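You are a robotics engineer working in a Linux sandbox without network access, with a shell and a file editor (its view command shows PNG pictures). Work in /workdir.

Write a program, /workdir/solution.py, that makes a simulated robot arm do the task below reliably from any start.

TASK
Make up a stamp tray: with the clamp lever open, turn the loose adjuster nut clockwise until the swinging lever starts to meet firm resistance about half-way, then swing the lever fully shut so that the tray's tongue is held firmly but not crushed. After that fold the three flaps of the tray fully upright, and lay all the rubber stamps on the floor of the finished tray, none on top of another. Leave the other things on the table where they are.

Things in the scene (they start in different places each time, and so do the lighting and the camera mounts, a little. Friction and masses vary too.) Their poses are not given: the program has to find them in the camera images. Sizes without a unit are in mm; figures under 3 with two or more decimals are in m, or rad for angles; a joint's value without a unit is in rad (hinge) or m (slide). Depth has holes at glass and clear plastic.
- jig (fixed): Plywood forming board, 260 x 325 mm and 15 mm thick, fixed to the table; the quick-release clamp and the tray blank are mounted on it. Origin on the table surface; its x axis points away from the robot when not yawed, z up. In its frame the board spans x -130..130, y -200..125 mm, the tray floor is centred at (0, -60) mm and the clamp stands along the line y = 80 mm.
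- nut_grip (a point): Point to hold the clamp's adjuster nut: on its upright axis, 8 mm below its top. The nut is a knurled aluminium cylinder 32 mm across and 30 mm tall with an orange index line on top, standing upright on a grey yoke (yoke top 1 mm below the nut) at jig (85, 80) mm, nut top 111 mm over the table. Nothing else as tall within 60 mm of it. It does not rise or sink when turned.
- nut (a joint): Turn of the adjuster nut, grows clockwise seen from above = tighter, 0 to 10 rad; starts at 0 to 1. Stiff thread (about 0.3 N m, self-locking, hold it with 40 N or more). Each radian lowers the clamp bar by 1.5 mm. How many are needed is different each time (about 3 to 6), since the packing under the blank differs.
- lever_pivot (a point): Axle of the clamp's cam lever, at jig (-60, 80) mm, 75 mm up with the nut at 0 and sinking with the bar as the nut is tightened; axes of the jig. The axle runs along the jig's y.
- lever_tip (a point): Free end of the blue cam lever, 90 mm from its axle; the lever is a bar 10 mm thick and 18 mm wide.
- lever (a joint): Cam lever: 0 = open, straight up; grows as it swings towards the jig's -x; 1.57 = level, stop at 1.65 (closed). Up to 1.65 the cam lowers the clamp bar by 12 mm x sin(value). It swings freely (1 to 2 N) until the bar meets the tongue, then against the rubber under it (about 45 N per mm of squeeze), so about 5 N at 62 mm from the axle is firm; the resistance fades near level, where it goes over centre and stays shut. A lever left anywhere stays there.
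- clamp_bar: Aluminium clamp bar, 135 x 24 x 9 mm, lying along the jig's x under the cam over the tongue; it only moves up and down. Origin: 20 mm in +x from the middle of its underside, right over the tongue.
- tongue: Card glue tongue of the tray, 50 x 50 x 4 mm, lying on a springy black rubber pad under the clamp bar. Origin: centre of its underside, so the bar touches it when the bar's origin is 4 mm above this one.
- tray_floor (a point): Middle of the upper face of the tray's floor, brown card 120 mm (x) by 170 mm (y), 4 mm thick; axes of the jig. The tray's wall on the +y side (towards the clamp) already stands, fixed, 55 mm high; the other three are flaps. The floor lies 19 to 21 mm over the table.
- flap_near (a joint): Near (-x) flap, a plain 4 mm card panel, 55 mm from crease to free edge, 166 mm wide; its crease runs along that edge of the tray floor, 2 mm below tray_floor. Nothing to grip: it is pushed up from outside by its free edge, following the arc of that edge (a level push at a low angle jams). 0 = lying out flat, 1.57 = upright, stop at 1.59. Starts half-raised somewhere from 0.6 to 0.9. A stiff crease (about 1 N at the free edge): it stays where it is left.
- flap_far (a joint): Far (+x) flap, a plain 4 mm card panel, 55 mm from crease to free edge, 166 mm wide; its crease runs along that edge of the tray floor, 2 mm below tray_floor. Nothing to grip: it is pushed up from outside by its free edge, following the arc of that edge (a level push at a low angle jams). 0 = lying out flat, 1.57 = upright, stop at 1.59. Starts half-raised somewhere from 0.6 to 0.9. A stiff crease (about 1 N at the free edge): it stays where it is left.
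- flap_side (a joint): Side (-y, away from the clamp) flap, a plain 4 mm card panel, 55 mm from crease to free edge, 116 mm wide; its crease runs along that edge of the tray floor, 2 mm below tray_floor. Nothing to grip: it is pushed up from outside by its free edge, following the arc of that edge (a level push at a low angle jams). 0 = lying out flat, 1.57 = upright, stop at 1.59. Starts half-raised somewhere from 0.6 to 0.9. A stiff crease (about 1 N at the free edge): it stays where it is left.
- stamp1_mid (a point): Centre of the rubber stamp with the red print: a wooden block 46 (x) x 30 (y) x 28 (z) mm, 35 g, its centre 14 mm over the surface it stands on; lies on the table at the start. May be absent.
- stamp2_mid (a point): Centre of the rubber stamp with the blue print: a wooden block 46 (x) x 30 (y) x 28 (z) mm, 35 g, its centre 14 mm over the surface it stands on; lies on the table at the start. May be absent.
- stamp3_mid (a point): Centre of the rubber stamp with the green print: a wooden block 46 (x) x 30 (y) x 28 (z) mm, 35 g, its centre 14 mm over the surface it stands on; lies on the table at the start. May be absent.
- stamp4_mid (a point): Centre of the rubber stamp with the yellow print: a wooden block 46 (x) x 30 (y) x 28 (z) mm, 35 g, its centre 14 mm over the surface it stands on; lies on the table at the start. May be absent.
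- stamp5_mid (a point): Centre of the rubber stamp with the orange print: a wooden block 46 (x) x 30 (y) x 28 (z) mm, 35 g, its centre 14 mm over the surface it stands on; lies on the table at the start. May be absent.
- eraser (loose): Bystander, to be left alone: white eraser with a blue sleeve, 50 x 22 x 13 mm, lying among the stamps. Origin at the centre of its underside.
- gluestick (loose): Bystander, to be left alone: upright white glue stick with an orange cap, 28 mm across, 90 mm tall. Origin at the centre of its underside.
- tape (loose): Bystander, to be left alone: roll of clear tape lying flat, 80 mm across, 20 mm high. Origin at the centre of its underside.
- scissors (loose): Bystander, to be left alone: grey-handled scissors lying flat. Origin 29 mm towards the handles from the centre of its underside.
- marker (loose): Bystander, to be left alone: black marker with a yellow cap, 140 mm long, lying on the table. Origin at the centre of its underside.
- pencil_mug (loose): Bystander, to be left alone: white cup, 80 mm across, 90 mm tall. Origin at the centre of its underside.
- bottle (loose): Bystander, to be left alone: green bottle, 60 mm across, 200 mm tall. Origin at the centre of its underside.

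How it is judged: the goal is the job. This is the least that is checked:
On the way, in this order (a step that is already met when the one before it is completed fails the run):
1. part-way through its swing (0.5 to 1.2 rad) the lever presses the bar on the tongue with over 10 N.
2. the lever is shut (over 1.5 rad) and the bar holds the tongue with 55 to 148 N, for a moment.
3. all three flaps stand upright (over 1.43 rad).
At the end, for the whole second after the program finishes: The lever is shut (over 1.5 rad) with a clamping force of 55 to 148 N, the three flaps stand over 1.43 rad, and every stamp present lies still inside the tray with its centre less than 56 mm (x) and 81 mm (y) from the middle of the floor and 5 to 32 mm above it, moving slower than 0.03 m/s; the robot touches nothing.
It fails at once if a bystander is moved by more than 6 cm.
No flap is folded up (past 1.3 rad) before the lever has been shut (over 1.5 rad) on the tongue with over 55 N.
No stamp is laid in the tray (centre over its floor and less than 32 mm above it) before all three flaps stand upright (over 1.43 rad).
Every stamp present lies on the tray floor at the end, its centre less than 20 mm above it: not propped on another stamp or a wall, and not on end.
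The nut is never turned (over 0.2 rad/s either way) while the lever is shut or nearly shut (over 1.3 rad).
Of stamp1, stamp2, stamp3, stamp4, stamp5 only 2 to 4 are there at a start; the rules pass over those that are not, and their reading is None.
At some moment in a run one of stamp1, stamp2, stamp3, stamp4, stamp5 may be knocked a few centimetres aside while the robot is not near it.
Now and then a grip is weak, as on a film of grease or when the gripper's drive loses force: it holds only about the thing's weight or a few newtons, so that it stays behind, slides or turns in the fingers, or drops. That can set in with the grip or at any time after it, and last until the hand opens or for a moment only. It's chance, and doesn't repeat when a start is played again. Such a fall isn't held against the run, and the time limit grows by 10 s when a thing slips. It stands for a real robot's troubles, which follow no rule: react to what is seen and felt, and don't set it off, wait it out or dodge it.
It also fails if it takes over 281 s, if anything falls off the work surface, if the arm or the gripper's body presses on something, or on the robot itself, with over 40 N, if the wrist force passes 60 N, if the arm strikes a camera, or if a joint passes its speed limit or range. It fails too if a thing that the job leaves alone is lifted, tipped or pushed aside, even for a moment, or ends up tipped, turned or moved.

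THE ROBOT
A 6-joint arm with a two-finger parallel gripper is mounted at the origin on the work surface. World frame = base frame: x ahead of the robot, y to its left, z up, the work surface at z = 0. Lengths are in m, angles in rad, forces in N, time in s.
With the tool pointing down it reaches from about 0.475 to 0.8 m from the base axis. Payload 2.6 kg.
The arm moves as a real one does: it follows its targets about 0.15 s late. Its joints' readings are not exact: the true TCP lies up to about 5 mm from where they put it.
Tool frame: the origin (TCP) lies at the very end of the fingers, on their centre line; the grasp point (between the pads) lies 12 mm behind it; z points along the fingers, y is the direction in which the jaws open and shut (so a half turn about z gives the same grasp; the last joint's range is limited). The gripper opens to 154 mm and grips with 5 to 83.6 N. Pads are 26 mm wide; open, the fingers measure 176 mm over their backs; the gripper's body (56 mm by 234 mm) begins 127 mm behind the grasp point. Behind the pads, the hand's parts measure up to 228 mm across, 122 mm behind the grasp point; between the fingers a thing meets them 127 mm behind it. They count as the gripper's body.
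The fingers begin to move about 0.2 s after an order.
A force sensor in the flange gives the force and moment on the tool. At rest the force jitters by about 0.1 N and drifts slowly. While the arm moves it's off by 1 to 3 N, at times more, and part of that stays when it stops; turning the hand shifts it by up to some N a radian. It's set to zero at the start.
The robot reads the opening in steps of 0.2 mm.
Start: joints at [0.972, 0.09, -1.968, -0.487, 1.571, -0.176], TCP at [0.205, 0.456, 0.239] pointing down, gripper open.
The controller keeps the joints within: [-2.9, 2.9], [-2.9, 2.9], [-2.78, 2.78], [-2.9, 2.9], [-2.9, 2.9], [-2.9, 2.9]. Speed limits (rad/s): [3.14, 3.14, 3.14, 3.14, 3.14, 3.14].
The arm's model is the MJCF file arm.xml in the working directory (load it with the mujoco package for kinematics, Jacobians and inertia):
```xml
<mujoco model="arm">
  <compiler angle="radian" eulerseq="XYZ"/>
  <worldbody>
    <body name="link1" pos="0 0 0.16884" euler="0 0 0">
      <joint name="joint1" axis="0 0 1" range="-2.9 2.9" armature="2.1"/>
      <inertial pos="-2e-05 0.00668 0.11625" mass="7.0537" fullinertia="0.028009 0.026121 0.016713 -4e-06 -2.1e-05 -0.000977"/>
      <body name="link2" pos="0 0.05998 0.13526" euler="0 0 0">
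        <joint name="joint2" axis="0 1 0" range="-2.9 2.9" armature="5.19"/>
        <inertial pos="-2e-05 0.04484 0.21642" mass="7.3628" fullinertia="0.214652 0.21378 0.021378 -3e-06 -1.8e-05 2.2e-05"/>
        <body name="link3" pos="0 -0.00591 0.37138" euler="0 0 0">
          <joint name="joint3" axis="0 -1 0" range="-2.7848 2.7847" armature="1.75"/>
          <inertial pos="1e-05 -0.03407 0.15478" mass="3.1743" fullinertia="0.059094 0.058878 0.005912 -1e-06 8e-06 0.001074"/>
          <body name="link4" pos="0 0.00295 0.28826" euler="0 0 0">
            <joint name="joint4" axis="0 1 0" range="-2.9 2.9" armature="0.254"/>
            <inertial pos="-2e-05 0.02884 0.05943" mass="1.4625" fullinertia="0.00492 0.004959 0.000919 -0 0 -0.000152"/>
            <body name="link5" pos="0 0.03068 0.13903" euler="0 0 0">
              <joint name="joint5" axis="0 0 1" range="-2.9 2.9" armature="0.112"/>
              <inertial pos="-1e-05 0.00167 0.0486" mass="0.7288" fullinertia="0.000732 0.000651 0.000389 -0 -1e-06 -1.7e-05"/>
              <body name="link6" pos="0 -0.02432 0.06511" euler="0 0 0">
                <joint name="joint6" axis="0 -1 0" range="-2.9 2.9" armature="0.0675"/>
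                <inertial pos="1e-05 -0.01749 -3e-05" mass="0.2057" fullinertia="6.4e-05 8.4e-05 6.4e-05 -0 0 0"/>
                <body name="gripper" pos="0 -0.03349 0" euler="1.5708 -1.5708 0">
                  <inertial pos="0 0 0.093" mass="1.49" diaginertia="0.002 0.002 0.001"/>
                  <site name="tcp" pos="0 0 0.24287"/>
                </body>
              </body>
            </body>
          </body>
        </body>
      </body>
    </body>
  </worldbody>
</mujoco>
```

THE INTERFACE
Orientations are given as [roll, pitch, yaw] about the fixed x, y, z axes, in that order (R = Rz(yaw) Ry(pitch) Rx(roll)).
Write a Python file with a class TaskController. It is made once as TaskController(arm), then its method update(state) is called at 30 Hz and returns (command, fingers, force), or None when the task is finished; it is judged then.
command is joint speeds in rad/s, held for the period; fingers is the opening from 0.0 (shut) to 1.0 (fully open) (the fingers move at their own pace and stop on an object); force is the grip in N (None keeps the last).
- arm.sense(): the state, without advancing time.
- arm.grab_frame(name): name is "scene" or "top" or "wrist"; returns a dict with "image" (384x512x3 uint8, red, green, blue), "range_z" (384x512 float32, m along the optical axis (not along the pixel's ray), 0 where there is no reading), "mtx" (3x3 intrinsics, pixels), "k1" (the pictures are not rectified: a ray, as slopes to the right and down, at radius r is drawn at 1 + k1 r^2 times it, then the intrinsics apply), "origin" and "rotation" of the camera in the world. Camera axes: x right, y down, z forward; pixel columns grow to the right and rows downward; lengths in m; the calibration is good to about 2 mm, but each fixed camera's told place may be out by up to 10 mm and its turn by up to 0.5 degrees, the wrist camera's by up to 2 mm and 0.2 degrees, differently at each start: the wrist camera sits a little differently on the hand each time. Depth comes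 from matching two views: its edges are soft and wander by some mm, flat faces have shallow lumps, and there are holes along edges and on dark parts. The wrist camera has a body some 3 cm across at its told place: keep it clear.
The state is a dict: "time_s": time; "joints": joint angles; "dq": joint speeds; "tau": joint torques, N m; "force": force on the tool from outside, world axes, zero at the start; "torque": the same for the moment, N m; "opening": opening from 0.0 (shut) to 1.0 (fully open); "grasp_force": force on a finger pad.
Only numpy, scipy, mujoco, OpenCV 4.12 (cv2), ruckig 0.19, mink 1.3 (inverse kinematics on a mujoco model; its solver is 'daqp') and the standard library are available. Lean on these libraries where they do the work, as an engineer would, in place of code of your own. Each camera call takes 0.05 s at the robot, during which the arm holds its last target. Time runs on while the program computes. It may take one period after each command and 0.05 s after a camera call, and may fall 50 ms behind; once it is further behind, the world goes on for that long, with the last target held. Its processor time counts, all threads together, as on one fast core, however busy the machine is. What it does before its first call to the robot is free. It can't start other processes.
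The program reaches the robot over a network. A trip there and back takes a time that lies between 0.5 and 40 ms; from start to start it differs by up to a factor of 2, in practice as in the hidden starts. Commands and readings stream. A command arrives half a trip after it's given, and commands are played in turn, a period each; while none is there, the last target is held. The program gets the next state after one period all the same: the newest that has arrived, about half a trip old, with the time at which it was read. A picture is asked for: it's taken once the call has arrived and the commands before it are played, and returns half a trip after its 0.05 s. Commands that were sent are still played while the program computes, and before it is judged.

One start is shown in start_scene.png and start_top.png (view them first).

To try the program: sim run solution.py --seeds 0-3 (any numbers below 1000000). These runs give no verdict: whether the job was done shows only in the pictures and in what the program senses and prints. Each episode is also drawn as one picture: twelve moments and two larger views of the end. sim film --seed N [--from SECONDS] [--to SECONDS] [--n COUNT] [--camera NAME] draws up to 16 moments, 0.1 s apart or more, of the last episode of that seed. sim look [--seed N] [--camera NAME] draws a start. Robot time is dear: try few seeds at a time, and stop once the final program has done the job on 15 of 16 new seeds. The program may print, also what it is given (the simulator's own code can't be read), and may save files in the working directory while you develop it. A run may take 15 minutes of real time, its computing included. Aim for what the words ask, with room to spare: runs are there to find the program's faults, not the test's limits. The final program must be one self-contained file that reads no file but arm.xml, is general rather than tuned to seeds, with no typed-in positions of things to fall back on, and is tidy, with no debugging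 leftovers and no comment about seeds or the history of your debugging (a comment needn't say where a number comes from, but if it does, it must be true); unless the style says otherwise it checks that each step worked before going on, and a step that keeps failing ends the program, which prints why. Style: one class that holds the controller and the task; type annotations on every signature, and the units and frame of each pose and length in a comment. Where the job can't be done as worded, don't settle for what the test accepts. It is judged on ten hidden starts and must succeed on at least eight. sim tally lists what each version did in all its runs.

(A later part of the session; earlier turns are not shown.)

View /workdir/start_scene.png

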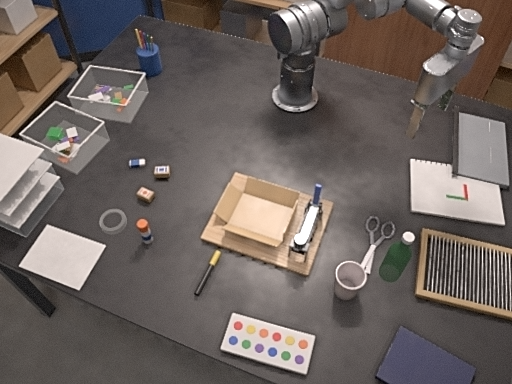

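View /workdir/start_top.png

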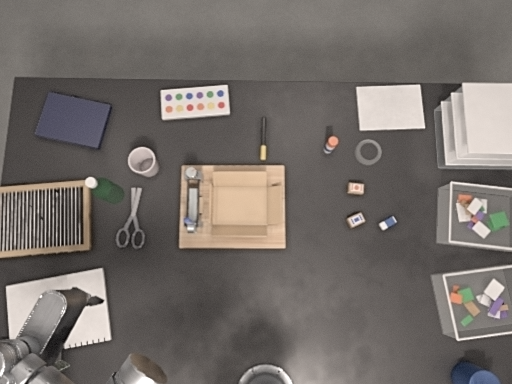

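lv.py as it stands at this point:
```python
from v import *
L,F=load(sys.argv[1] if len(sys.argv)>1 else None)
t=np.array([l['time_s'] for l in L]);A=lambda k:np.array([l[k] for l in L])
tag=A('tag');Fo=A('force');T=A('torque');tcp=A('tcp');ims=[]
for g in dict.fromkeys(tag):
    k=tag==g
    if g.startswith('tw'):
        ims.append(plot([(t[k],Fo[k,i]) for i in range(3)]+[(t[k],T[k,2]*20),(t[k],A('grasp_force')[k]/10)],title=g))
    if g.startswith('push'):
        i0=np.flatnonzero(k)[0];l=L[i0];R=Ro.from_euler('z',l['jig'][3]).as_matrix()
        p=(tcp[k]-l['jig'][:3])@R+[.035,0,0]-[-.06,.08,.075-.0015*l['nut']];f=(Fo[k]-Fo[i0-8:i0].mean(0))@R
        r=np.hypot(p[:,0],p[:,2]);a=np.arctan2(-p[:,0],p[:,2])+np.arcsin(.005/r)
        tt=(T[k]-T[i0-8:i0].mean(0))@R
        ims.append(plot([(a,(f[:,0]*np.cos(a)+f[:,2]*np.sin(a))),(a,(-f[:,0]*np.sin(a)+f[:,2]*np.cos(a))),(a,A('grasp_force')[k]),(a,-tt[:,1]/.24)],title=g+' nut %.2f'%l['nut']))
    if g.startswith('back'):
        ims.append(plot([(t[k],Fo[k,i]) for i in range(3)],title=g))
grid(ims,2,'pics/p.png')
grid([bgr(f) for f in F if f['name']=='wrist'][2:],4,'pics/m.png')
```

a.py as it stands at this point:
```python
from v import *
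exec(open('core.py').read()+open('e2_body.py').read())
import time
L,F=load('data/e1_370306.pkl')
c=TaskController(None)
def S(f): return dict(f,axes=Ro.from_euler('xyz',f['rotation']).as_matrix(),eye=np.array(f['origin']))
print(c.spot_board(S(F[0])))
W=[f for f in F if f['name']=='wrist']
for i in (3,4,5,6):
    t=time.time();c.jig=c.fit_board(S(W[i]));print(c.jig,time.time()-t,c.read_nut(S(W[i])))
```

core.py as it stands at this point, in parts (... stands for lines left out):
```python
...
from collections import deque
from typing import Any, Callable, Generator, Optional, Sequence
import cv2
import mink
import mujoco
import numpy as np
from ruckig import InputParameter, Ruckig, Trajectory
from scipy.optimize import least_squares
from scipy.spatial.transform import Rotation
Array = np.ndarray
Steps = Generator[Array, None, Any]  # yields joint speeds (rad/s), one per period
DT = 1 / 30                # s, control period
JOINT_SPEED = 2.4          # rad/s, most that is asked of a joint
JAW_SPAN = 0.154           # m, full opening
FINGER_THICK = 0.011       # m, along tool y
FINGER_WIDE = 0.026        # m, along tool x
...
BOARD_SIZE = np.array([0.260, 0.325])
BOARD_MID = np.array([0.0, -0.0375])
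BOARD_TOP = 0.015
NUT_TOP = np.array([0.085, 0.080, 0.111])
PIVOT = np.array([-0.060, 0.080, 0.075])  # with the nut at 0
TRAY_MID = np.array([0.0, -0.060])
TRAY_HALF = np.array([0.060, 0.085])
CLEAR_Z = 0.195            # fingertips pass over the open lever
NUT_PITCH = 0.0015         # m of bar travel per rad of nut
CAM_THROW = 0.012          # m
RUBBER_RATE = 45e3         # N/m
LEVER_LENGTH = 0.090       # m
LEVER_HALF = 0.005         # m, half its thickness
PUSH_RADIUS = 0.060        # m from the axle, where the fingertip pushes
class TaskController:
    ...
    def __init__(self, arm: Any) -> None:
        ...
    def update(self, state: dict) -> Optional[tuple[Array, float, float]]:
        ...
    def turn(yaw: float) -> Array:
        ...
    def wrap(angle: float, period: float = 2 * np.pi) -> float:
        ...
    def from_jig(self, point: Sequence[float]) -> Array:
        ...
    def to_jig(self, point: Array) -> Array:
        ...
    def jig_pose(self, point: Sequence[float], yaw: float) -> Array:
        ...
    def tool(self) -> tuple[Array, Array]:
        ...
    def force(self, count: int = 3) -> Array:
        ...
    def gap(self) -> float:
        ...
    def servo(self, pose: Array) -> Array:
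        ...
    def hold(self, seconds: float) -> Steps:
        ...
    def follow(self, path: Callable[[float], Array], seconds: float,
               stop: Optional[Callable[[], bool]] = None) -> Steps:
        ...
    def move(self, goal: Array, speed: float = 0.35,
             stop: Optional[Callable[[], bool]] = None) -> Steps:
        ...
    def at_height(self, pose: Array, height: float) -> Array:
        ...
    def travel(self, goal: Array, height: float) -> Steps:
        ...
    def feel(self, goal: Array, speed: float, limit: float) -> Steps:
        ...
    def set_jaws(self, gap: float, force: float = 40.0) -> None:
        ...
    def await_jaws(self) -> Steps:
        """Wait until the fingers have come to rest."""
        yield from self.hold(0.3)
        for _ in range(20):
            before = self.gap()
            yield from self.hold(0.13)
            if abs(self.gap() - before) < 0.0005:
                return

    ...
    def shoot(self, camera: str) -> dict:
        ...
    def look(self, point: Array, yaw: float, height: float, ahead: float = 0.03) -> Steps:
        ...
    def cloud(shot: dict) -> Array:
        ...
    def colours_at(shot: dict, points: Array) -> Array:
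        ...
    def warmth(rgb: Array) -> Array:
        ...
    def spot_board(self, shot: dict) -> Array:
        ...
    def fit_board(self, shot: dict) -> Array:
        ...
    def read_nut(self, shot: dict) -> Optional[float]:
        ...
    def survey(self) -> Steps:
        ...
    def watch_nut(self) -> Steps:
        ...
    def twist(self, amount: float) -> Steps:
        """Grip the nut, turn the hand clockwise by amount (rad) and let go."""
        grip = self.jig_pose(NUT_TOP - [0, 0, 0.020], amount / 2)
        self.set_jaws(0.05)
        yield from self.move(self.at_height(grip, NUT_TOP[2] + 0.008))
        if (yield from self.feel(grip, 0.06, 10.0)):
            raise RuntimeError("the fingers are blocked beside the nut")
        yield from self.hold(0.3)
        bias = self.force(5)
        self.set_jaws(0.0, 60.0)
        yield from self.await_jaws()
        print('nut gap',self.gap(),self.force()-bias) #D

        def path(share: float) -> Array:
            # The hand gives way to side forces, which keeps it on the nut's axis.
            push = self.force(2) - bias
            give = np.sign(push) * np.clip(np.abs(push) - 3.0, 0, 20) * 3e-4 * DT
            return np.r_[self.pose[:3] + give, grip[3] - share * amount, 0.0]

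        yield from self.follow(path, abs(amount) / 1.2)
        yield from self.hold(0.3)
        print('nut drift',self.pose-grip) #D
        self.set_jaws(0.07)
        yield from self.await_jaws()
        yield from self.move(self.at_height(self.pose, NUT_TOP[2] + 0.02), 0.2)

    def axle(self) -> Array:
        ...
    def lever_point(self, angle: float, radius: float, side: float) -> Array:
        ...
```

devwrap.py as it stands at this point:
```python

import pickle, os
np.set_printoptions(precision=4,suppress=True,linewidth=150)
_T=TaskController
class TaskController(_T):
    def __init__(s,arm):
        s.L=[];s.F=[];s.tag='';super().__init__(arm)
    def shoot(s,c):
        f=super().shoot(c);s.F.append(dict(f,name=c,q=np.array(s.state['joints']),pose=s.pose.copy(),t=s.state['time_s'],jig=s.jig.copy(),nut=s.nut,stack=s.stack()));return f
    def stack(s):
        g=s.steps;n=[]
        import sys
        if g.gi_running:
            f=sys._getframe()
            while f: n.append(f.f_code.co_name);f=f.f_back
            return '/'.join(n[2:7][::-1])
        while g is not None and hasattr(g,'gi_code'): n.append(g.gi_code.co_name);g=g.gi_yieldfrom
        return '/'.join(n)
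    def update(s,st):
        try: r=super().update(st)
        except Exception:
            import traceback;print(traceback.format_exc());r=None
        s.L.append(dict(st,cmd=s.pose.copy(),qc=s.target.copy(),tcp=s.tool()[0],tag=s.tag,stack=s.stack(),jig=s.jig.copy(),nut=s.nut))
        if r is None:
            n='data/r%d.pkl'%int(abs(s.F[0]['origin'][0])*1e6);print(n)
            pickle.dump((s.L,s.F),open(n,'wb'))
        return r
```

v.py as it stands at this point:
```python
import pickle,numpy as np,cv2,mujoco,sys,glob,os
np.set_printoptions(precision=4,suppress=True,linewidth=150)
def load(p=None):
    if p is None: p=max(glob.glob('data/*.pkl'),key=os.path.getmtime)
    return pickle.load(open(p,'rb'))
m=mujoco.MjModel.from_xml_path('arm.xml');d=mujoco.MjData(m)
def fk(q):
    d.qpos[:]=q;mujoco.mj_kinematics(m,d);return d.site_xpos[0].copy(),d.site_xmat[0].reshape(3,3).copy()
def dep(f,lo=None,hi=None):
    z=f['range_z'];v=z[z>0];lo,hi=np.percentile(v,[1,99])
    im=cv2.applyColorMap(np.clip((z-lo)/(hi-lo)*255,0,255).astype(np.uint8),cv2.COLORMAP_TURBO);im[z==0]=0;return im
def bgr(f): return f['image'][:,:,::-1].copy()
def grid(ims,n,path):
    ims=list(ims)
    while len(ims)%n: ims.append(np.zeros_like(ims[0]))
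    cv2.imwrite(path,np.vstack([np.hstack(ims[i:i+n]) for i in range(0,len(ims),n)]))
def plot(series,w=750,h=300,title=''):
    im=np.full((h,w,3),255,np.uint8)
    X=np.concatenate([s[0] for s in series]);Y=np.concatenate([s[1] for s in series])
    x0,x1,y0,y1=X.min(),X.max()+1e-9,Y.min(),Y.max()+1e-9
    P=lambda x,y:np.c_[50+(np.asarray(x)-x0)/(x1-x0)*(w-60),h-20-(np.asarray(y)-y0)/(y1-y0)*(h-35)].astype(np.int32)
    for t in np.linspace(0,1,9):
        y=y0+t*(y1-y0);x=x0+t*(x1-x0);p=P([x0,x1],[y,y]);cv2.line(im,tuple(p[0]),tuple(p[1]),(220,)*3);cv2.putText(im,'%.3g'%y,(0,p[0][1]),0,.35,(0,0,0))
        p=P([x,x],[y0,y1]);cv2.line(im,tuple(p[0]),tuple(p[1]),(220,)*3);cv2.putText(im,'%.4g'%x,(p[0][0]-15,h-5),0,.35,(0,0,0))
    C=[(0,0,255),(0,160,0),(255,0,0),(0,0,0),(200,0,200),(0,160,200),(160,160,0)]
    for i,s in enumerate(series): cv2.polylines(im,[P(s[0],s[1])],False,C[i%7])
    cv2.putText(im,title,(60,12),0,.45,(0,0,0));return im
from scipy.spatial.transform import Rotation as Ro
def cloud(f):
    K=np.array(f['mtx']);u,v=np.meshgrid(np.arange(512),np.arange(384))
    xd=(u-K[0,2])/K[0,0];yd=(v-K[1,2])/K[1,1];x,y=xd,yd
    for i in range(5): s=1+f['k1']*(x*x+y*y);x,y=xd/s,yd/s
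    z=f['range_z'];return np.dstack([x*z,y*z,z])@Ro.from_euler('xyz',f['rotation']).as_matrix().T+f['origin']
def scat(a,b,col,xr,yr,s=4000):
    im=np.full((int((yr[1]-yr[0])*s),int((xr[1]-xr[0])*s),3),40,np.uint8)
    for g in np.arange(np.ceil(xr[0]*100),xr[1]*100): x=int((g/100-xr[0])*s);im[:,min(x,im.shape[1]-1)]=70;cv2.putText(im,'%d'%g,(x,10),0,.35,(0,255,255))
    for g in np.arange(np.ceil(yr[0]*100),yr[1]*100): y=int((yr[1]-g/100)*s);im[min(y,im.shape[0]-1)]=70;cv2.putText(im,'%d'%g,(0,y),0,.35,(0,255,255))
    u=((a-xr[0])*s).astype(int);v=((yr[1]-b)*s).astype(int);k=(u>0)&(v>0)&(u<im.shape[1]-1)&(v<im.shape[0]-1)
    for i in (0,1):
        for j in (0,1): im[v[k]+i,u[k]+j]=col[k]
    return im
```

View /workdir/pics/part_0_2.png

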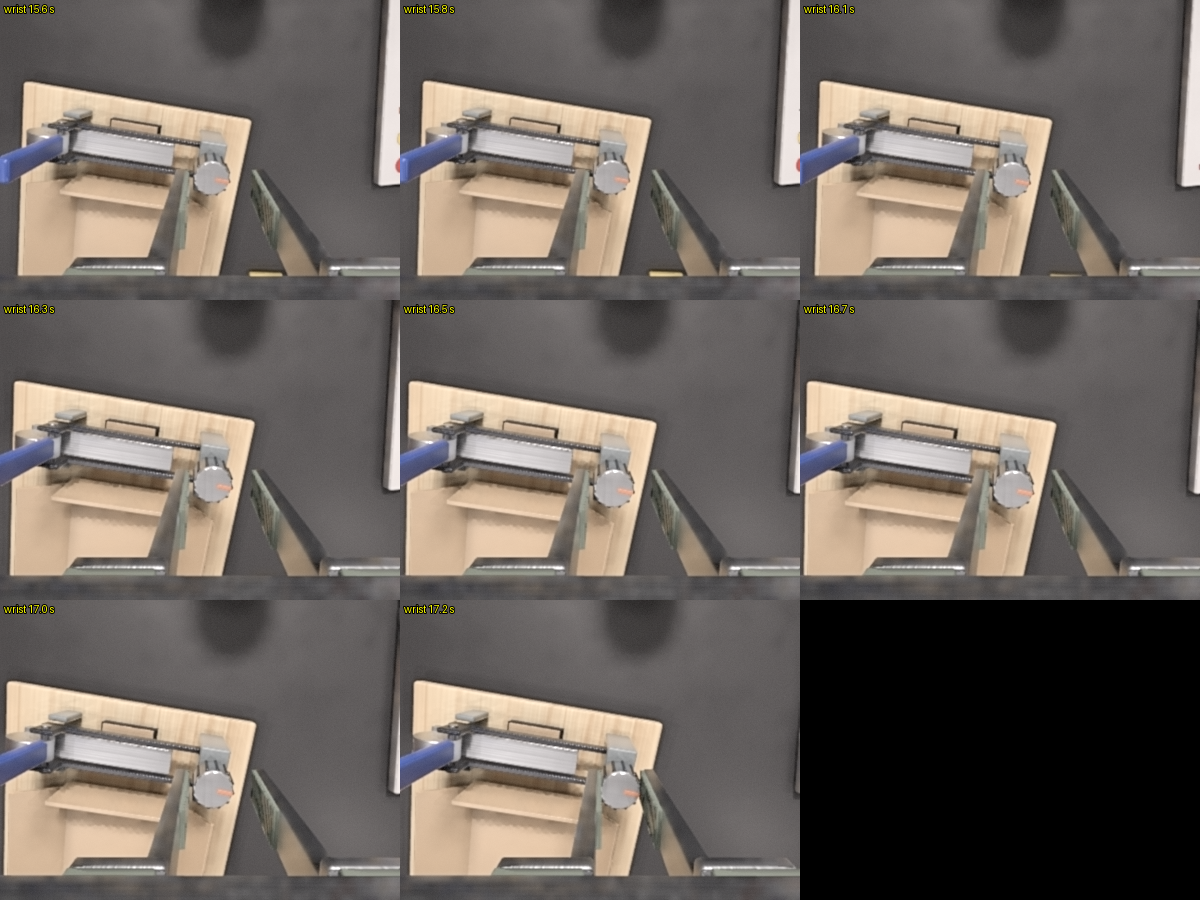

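```bash
cd /workdir; python - <<'E'
s=open('core.py').read()
a=s.index("        self.set_jaws(0.0, 60.0)");b=s.index("        yield from self.hold(0.3)\n        print('nut drift'")
s=s[:a]+'''
        def comply(yaw: float) -> Array:
            # The hand gives way to side forces, which keeps it on the nut's axis.
            push = self.force(2) - bias
            give = np.sign(push) * np.clip(np.abs(push) - 2.0, 0, 25) * 2.5e-4 * DT
            return np.r_[self.pose[:3] + give, yaw, 0.0]

        for force in np.r_[np.full(24, 8.0), np.linspace(8.0, 55.0, 24)]:
            self.set_jaws(0.0, force)
            yield self.servo(comply(grip[3]))
        print('nut gap',self.gap(),self.force()-bias,self.pose-grip) #D
        yield from self.follow(lambda share: comply(grip[3] - share * amount), abs(amount) / 1.0)
'''+s[b:]
open('core.py','w').write(s)
s=open('devwrap.py').read()
s=s.replace("stack=s.stack()));return f","stack=s.stack()));s.put('F',s.F[-1]);return f")
s=s[:s.index("        if r is None")]+'''        s.put('L',s.L[-1])
        return r
    def put(s,k,o):
        if not s.F: return
        if not hasattr(s,'fh'):
            n='data/r%d.pkl'%int(abs(s.F[0]['origin'][0])*1e6);print(n);s.fh=open(n,'wb')
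        pickle.dump((k,o),s.fh);s.fh.flush()
'''
open('devwrap.py','w').write(s)
s=open('v.py').read()
s=s.replace("    return pickle.load(open(p,'rb'))","""    h=open(p,'rb');D={'L':[],'F':[]}
    try:
        while 1: k,o=pickle.load(h);D[k].append(o)
    except EOFError: pass
    return D['L'],D['F']""")
open('v.py','w').write(s)
E
cat core.py e2_body.py devwrap.py > e2.py; sim run e2.py --seeds 2; python lv.py
```

```text
seed 2: ran (99.32 s)
  peaks (forces smoothed over 0.04 s; joint_speed as a share of its limit): {'wrist_N': 46.84, 'joint_speed': 0.57}
  printed:
    data/r370306.pkl
    fits [array([ 0.5405,  0.1039, -0.0071, -0.1527]), array([ 0.5374,  0.1076, -0.007 , -0.1532])] [-0.0016  0.0018  0.    ]
    touch 0.005266993570614539
    nut 0.01911781413319887
    nut gap 0.031192185069984446 [  8.5119   4.3311 -13.0606] [-0.0043 -0.      0.0041  0.      0.    ]
    nut drift [-0.0052  0.0001  0.0019 -3.4809  0.    ]
    nut 3.59234851037537 3.5
    end 1.2449857142857141 [-3.4652 -1.7464 11.5819]
    nut gap 0.031041498185588386 [-4.4462  1.7927  5.5229] [-0.0005  0.      0.0006  0.      0.    ]
    nut drift [-0.0021 -0.0004  0.0033 -1.      0.    ]
    nut 4.52256213806278 4.59234851037537
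    end 1.0467857142857147 [-0.5303 -1.8402 12.2607]
    nut gap 0.031041498185588386 [-1.7085  0.8322  1.6288] [-0.  0.  0.  0.  0.]
    nut drift [-0.0016 -0.0009  0.0017 -1.      0.    ]
    nut 5.516490524202495 5.52256213806278
    end 0.8967857142857142 [ 1.0033 -2.5647 12.0997]
    end 0.913452380952381 [ 0.93   -2.875  12.1212]
seed 2 drawn, picture: /workdir/pics/film_3_2.png
1 run
```

View /workdir/pics/p.png

View /workdir/pics/m.png

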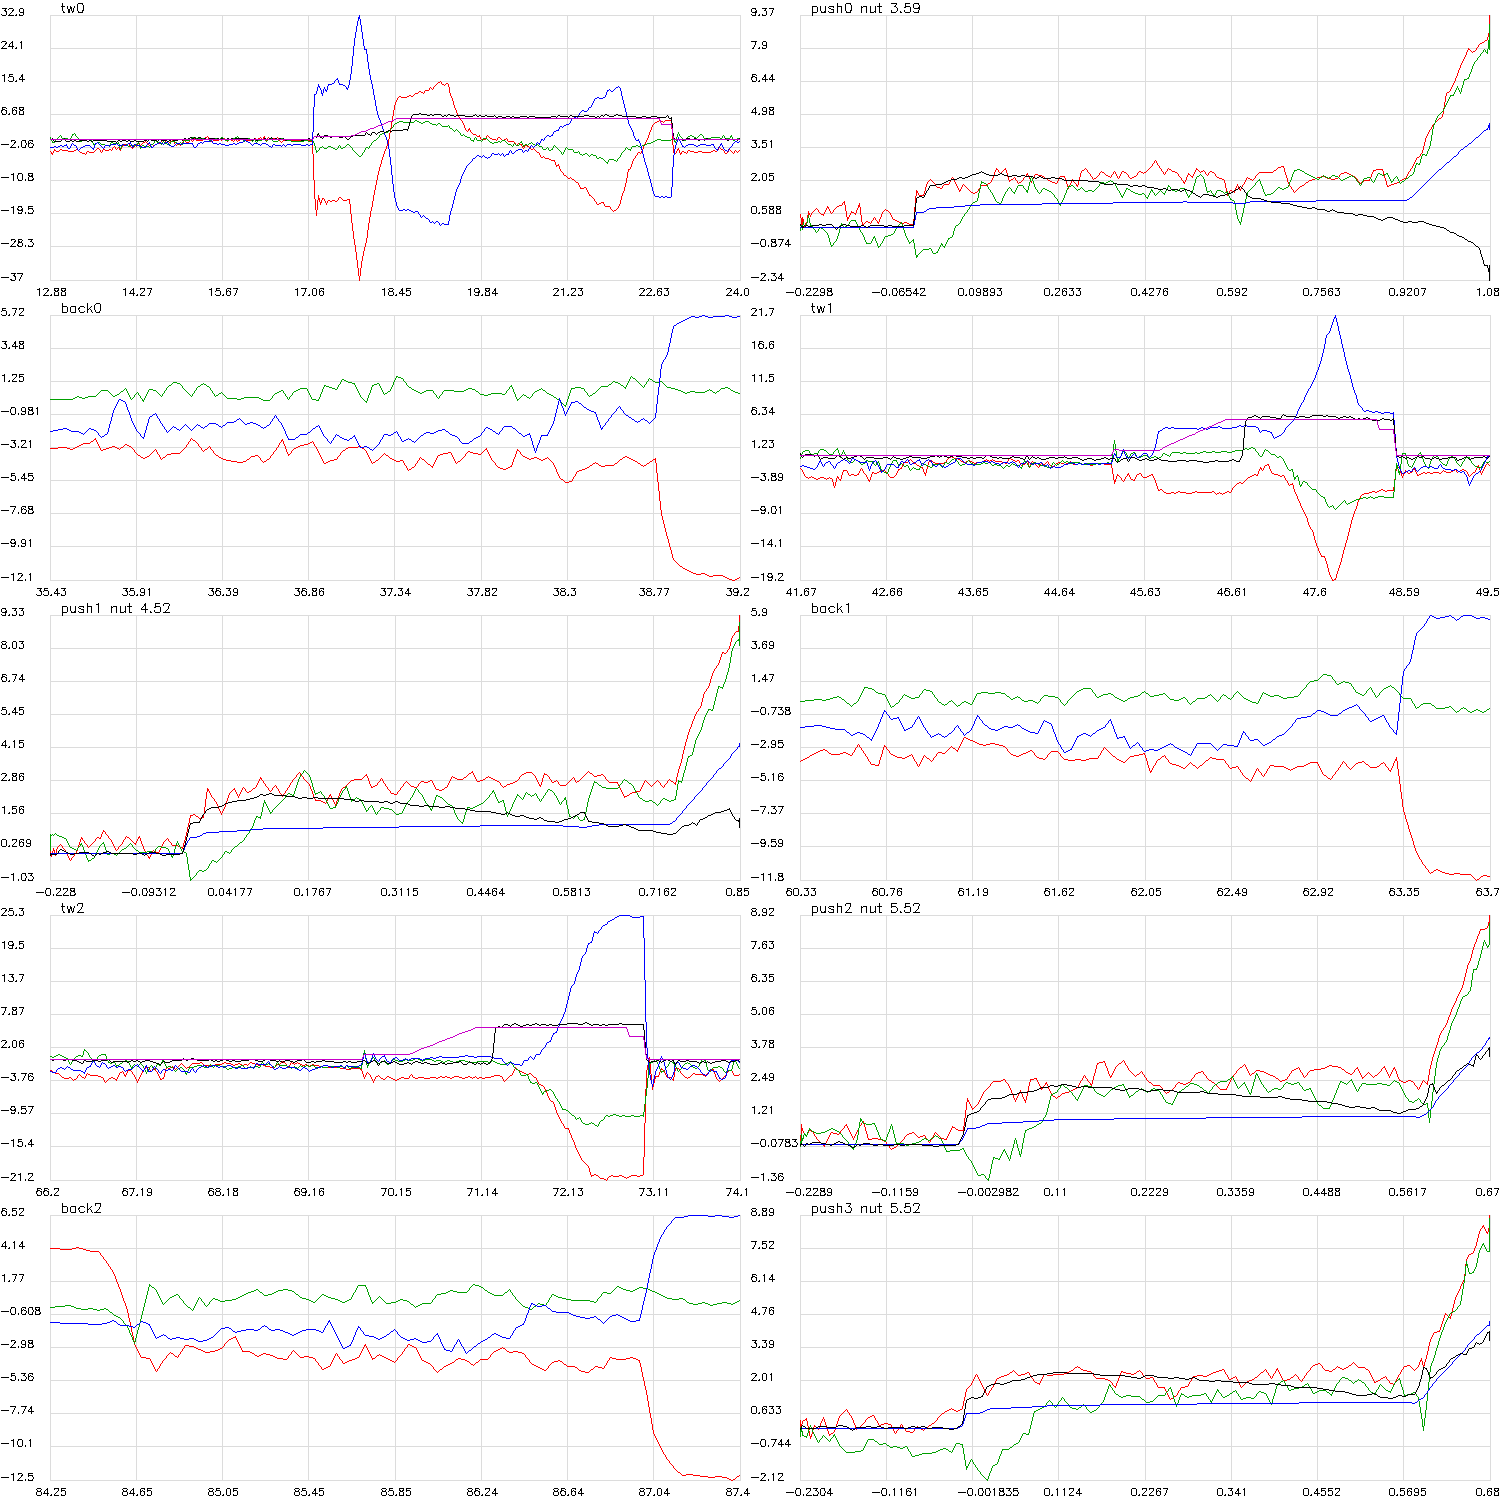

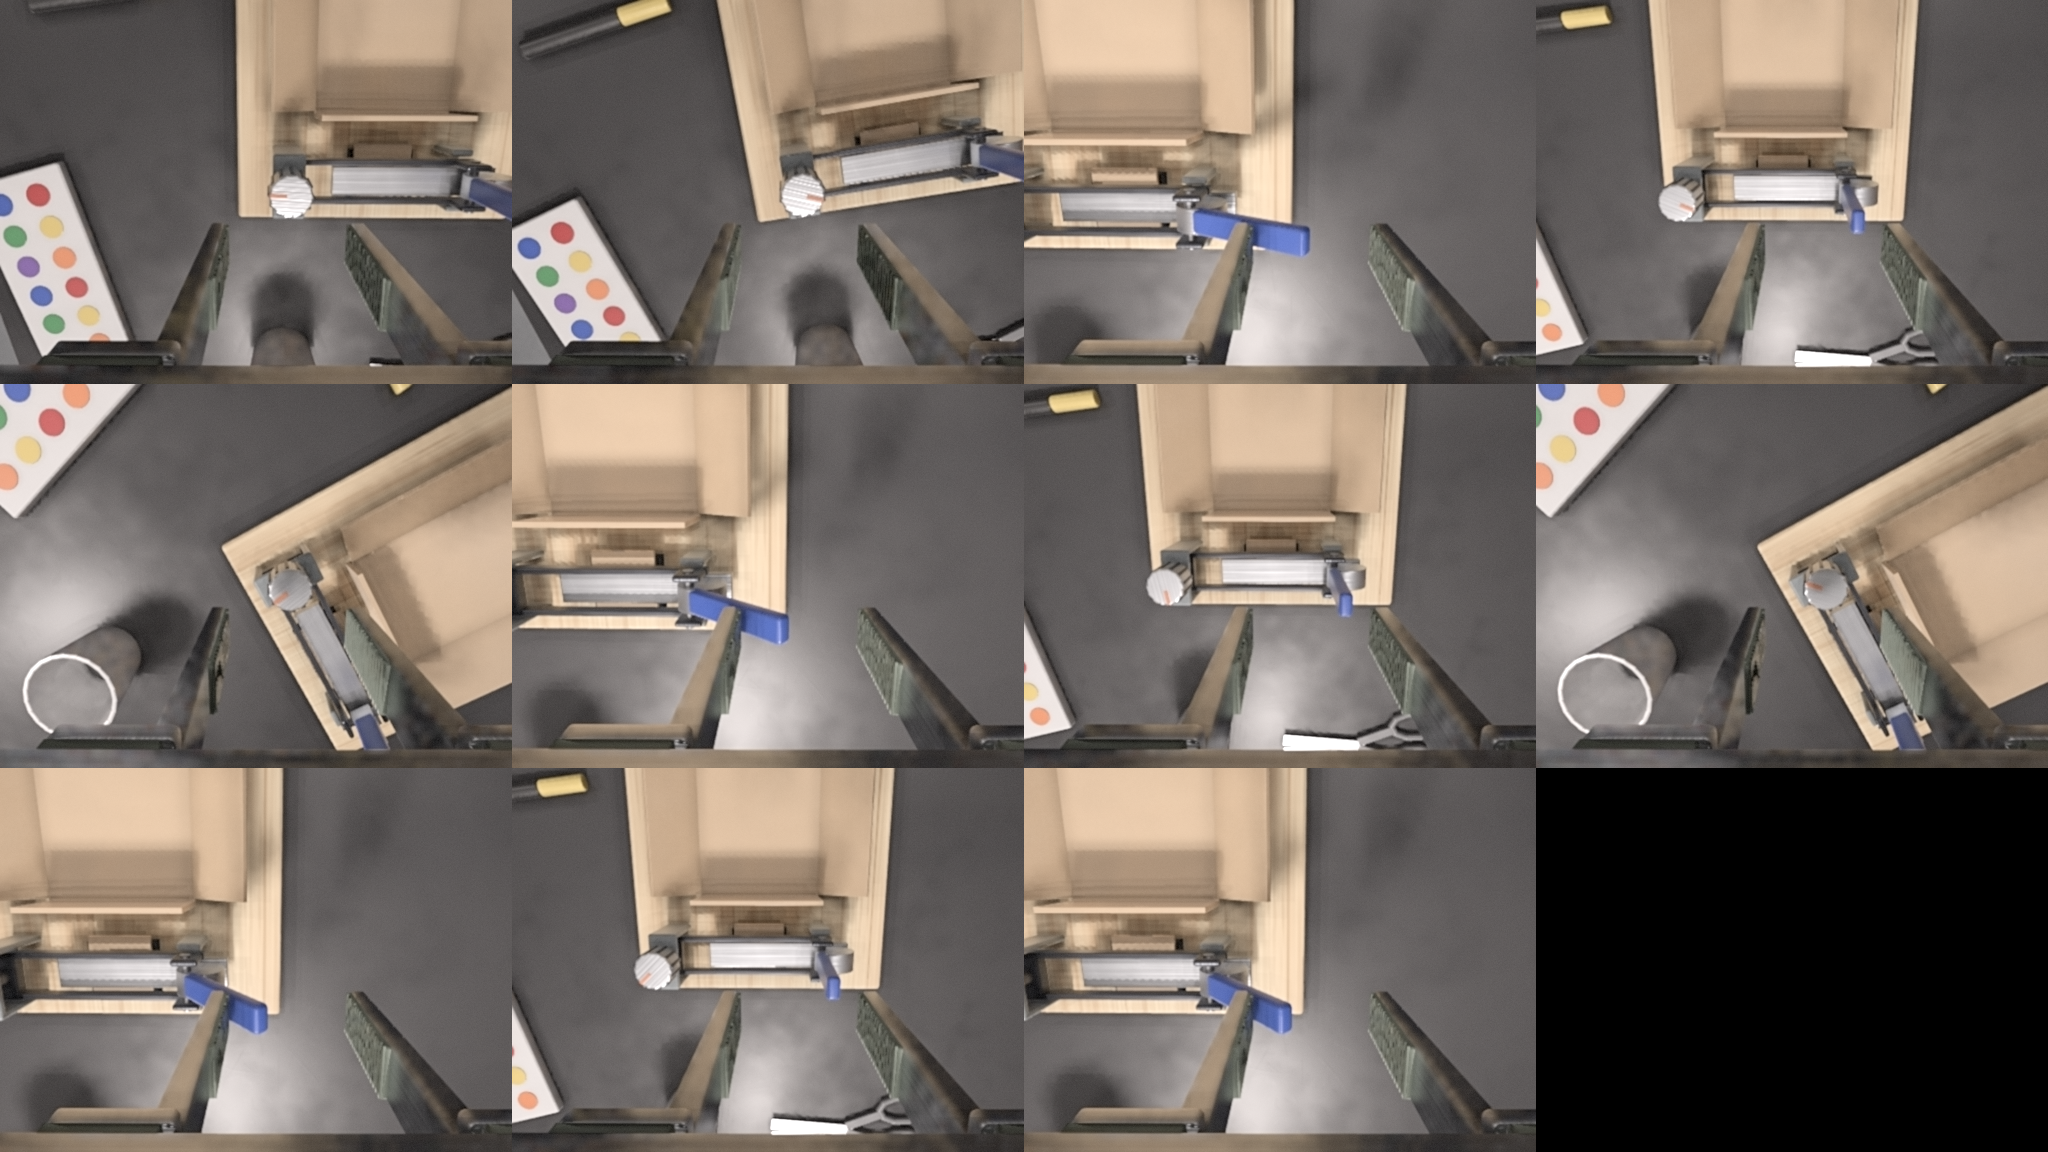

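```bash
cd /workdir; cat > a.py <<'E'
from v import *
exec(open('core.py').read())
L,F=load()
t=np.array([l['time_s'] for l in L]);A=lambda k:np.array([l[k] for l in L])
ims=[]
for t0,t1 in((16,23.5),(69,73.5)):
    k=(t>t0)&(t<t1);i0=np.flatnonzero(k)[0]
    ims.append([plot([(t[k],A('force')[k,i]) for i in range(3)],title='F'),
    plot([(t[k],(A('tcp')[k,i]-A('cmd')[i0,i])*1e3) for i in range(3)]+[(t[k],(A('cmd')[k,i]-A('cmd')[i0,i])*1e3) for i in range(3)],title='tcp, cmd'),
    plot([(t[k],(A('joints')-A('qc'))[k,i]*1e3) for i in range(5)],title='q-qc'),
    plot([(t[k],(A('joints'))[k,i]*1e3-A('joints')[i0,i]*1e3) for i in range(5)],title='q'),
    plot([(t[k],A('tau')[k,i]-A('tau')[i0,i]) for i in range(5)],title='tau')])
grid([x for p in zip(*ims) for x in p],2,'pics/p.png')
c=TaskController(None);c.jig=F[-1]['jig'];print(c.jig)
out=[]
for f in F[1:]:
    P=c.to_jig(c.cloud(f)).reshape(-1,3)
    k=(np.hypot(*(P[:,:2]-NUT_TOP[:2]).T)<.01)&(abs(P[:,2]-.111)<.01);k2=(abs(P[:,:2]-TRAY_MID)<[.04,.06]).all(1)&(P[:,2]<.03);k3=(abs(P[:,:2]-BOARD_MID)>BOARD_SIZE/2+.02).any(1)&(abs(P[:,2])<.01)
    print(f['pose'],np.median(P[k,2]),np.median(P[k2,2]),np.median(P[k3,2]))
    g=np.mgrid[-.03:.03:.0003,-.03:.03:.0003];G=np.dstack([-g[0],-g[1],0*g[0]])+NUT_TOP
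    im=c.colours_at(f,c.from_jig(G))[:,:,::-1].astype(np.uint8).copy();cv2.circle(im,(100,100),53,(0,255,0));out.append(im)
grid(out,7,'pics/m.png')
k=(t>7)&(t<13)
for l in np.array(L)[k]:
    if 'feel/move' in l['stack']: print(l['time_s'],l['tcp'],l['cmd'][2],l['force'])
E
python a.py | tail -40
```

View /workdir/pics/p.png

View /workdir/pics/m.png

```text
Traceback (most recent call last):
  File "/workdir/a.py", line 14, in <module>
    c=TaskController(None);c.jig=F[-1]['jig'];print(c.jig)
  File "<string>", line 67, in __init__
AttributeError: 'TaskController' object has no attribute 'run'
```

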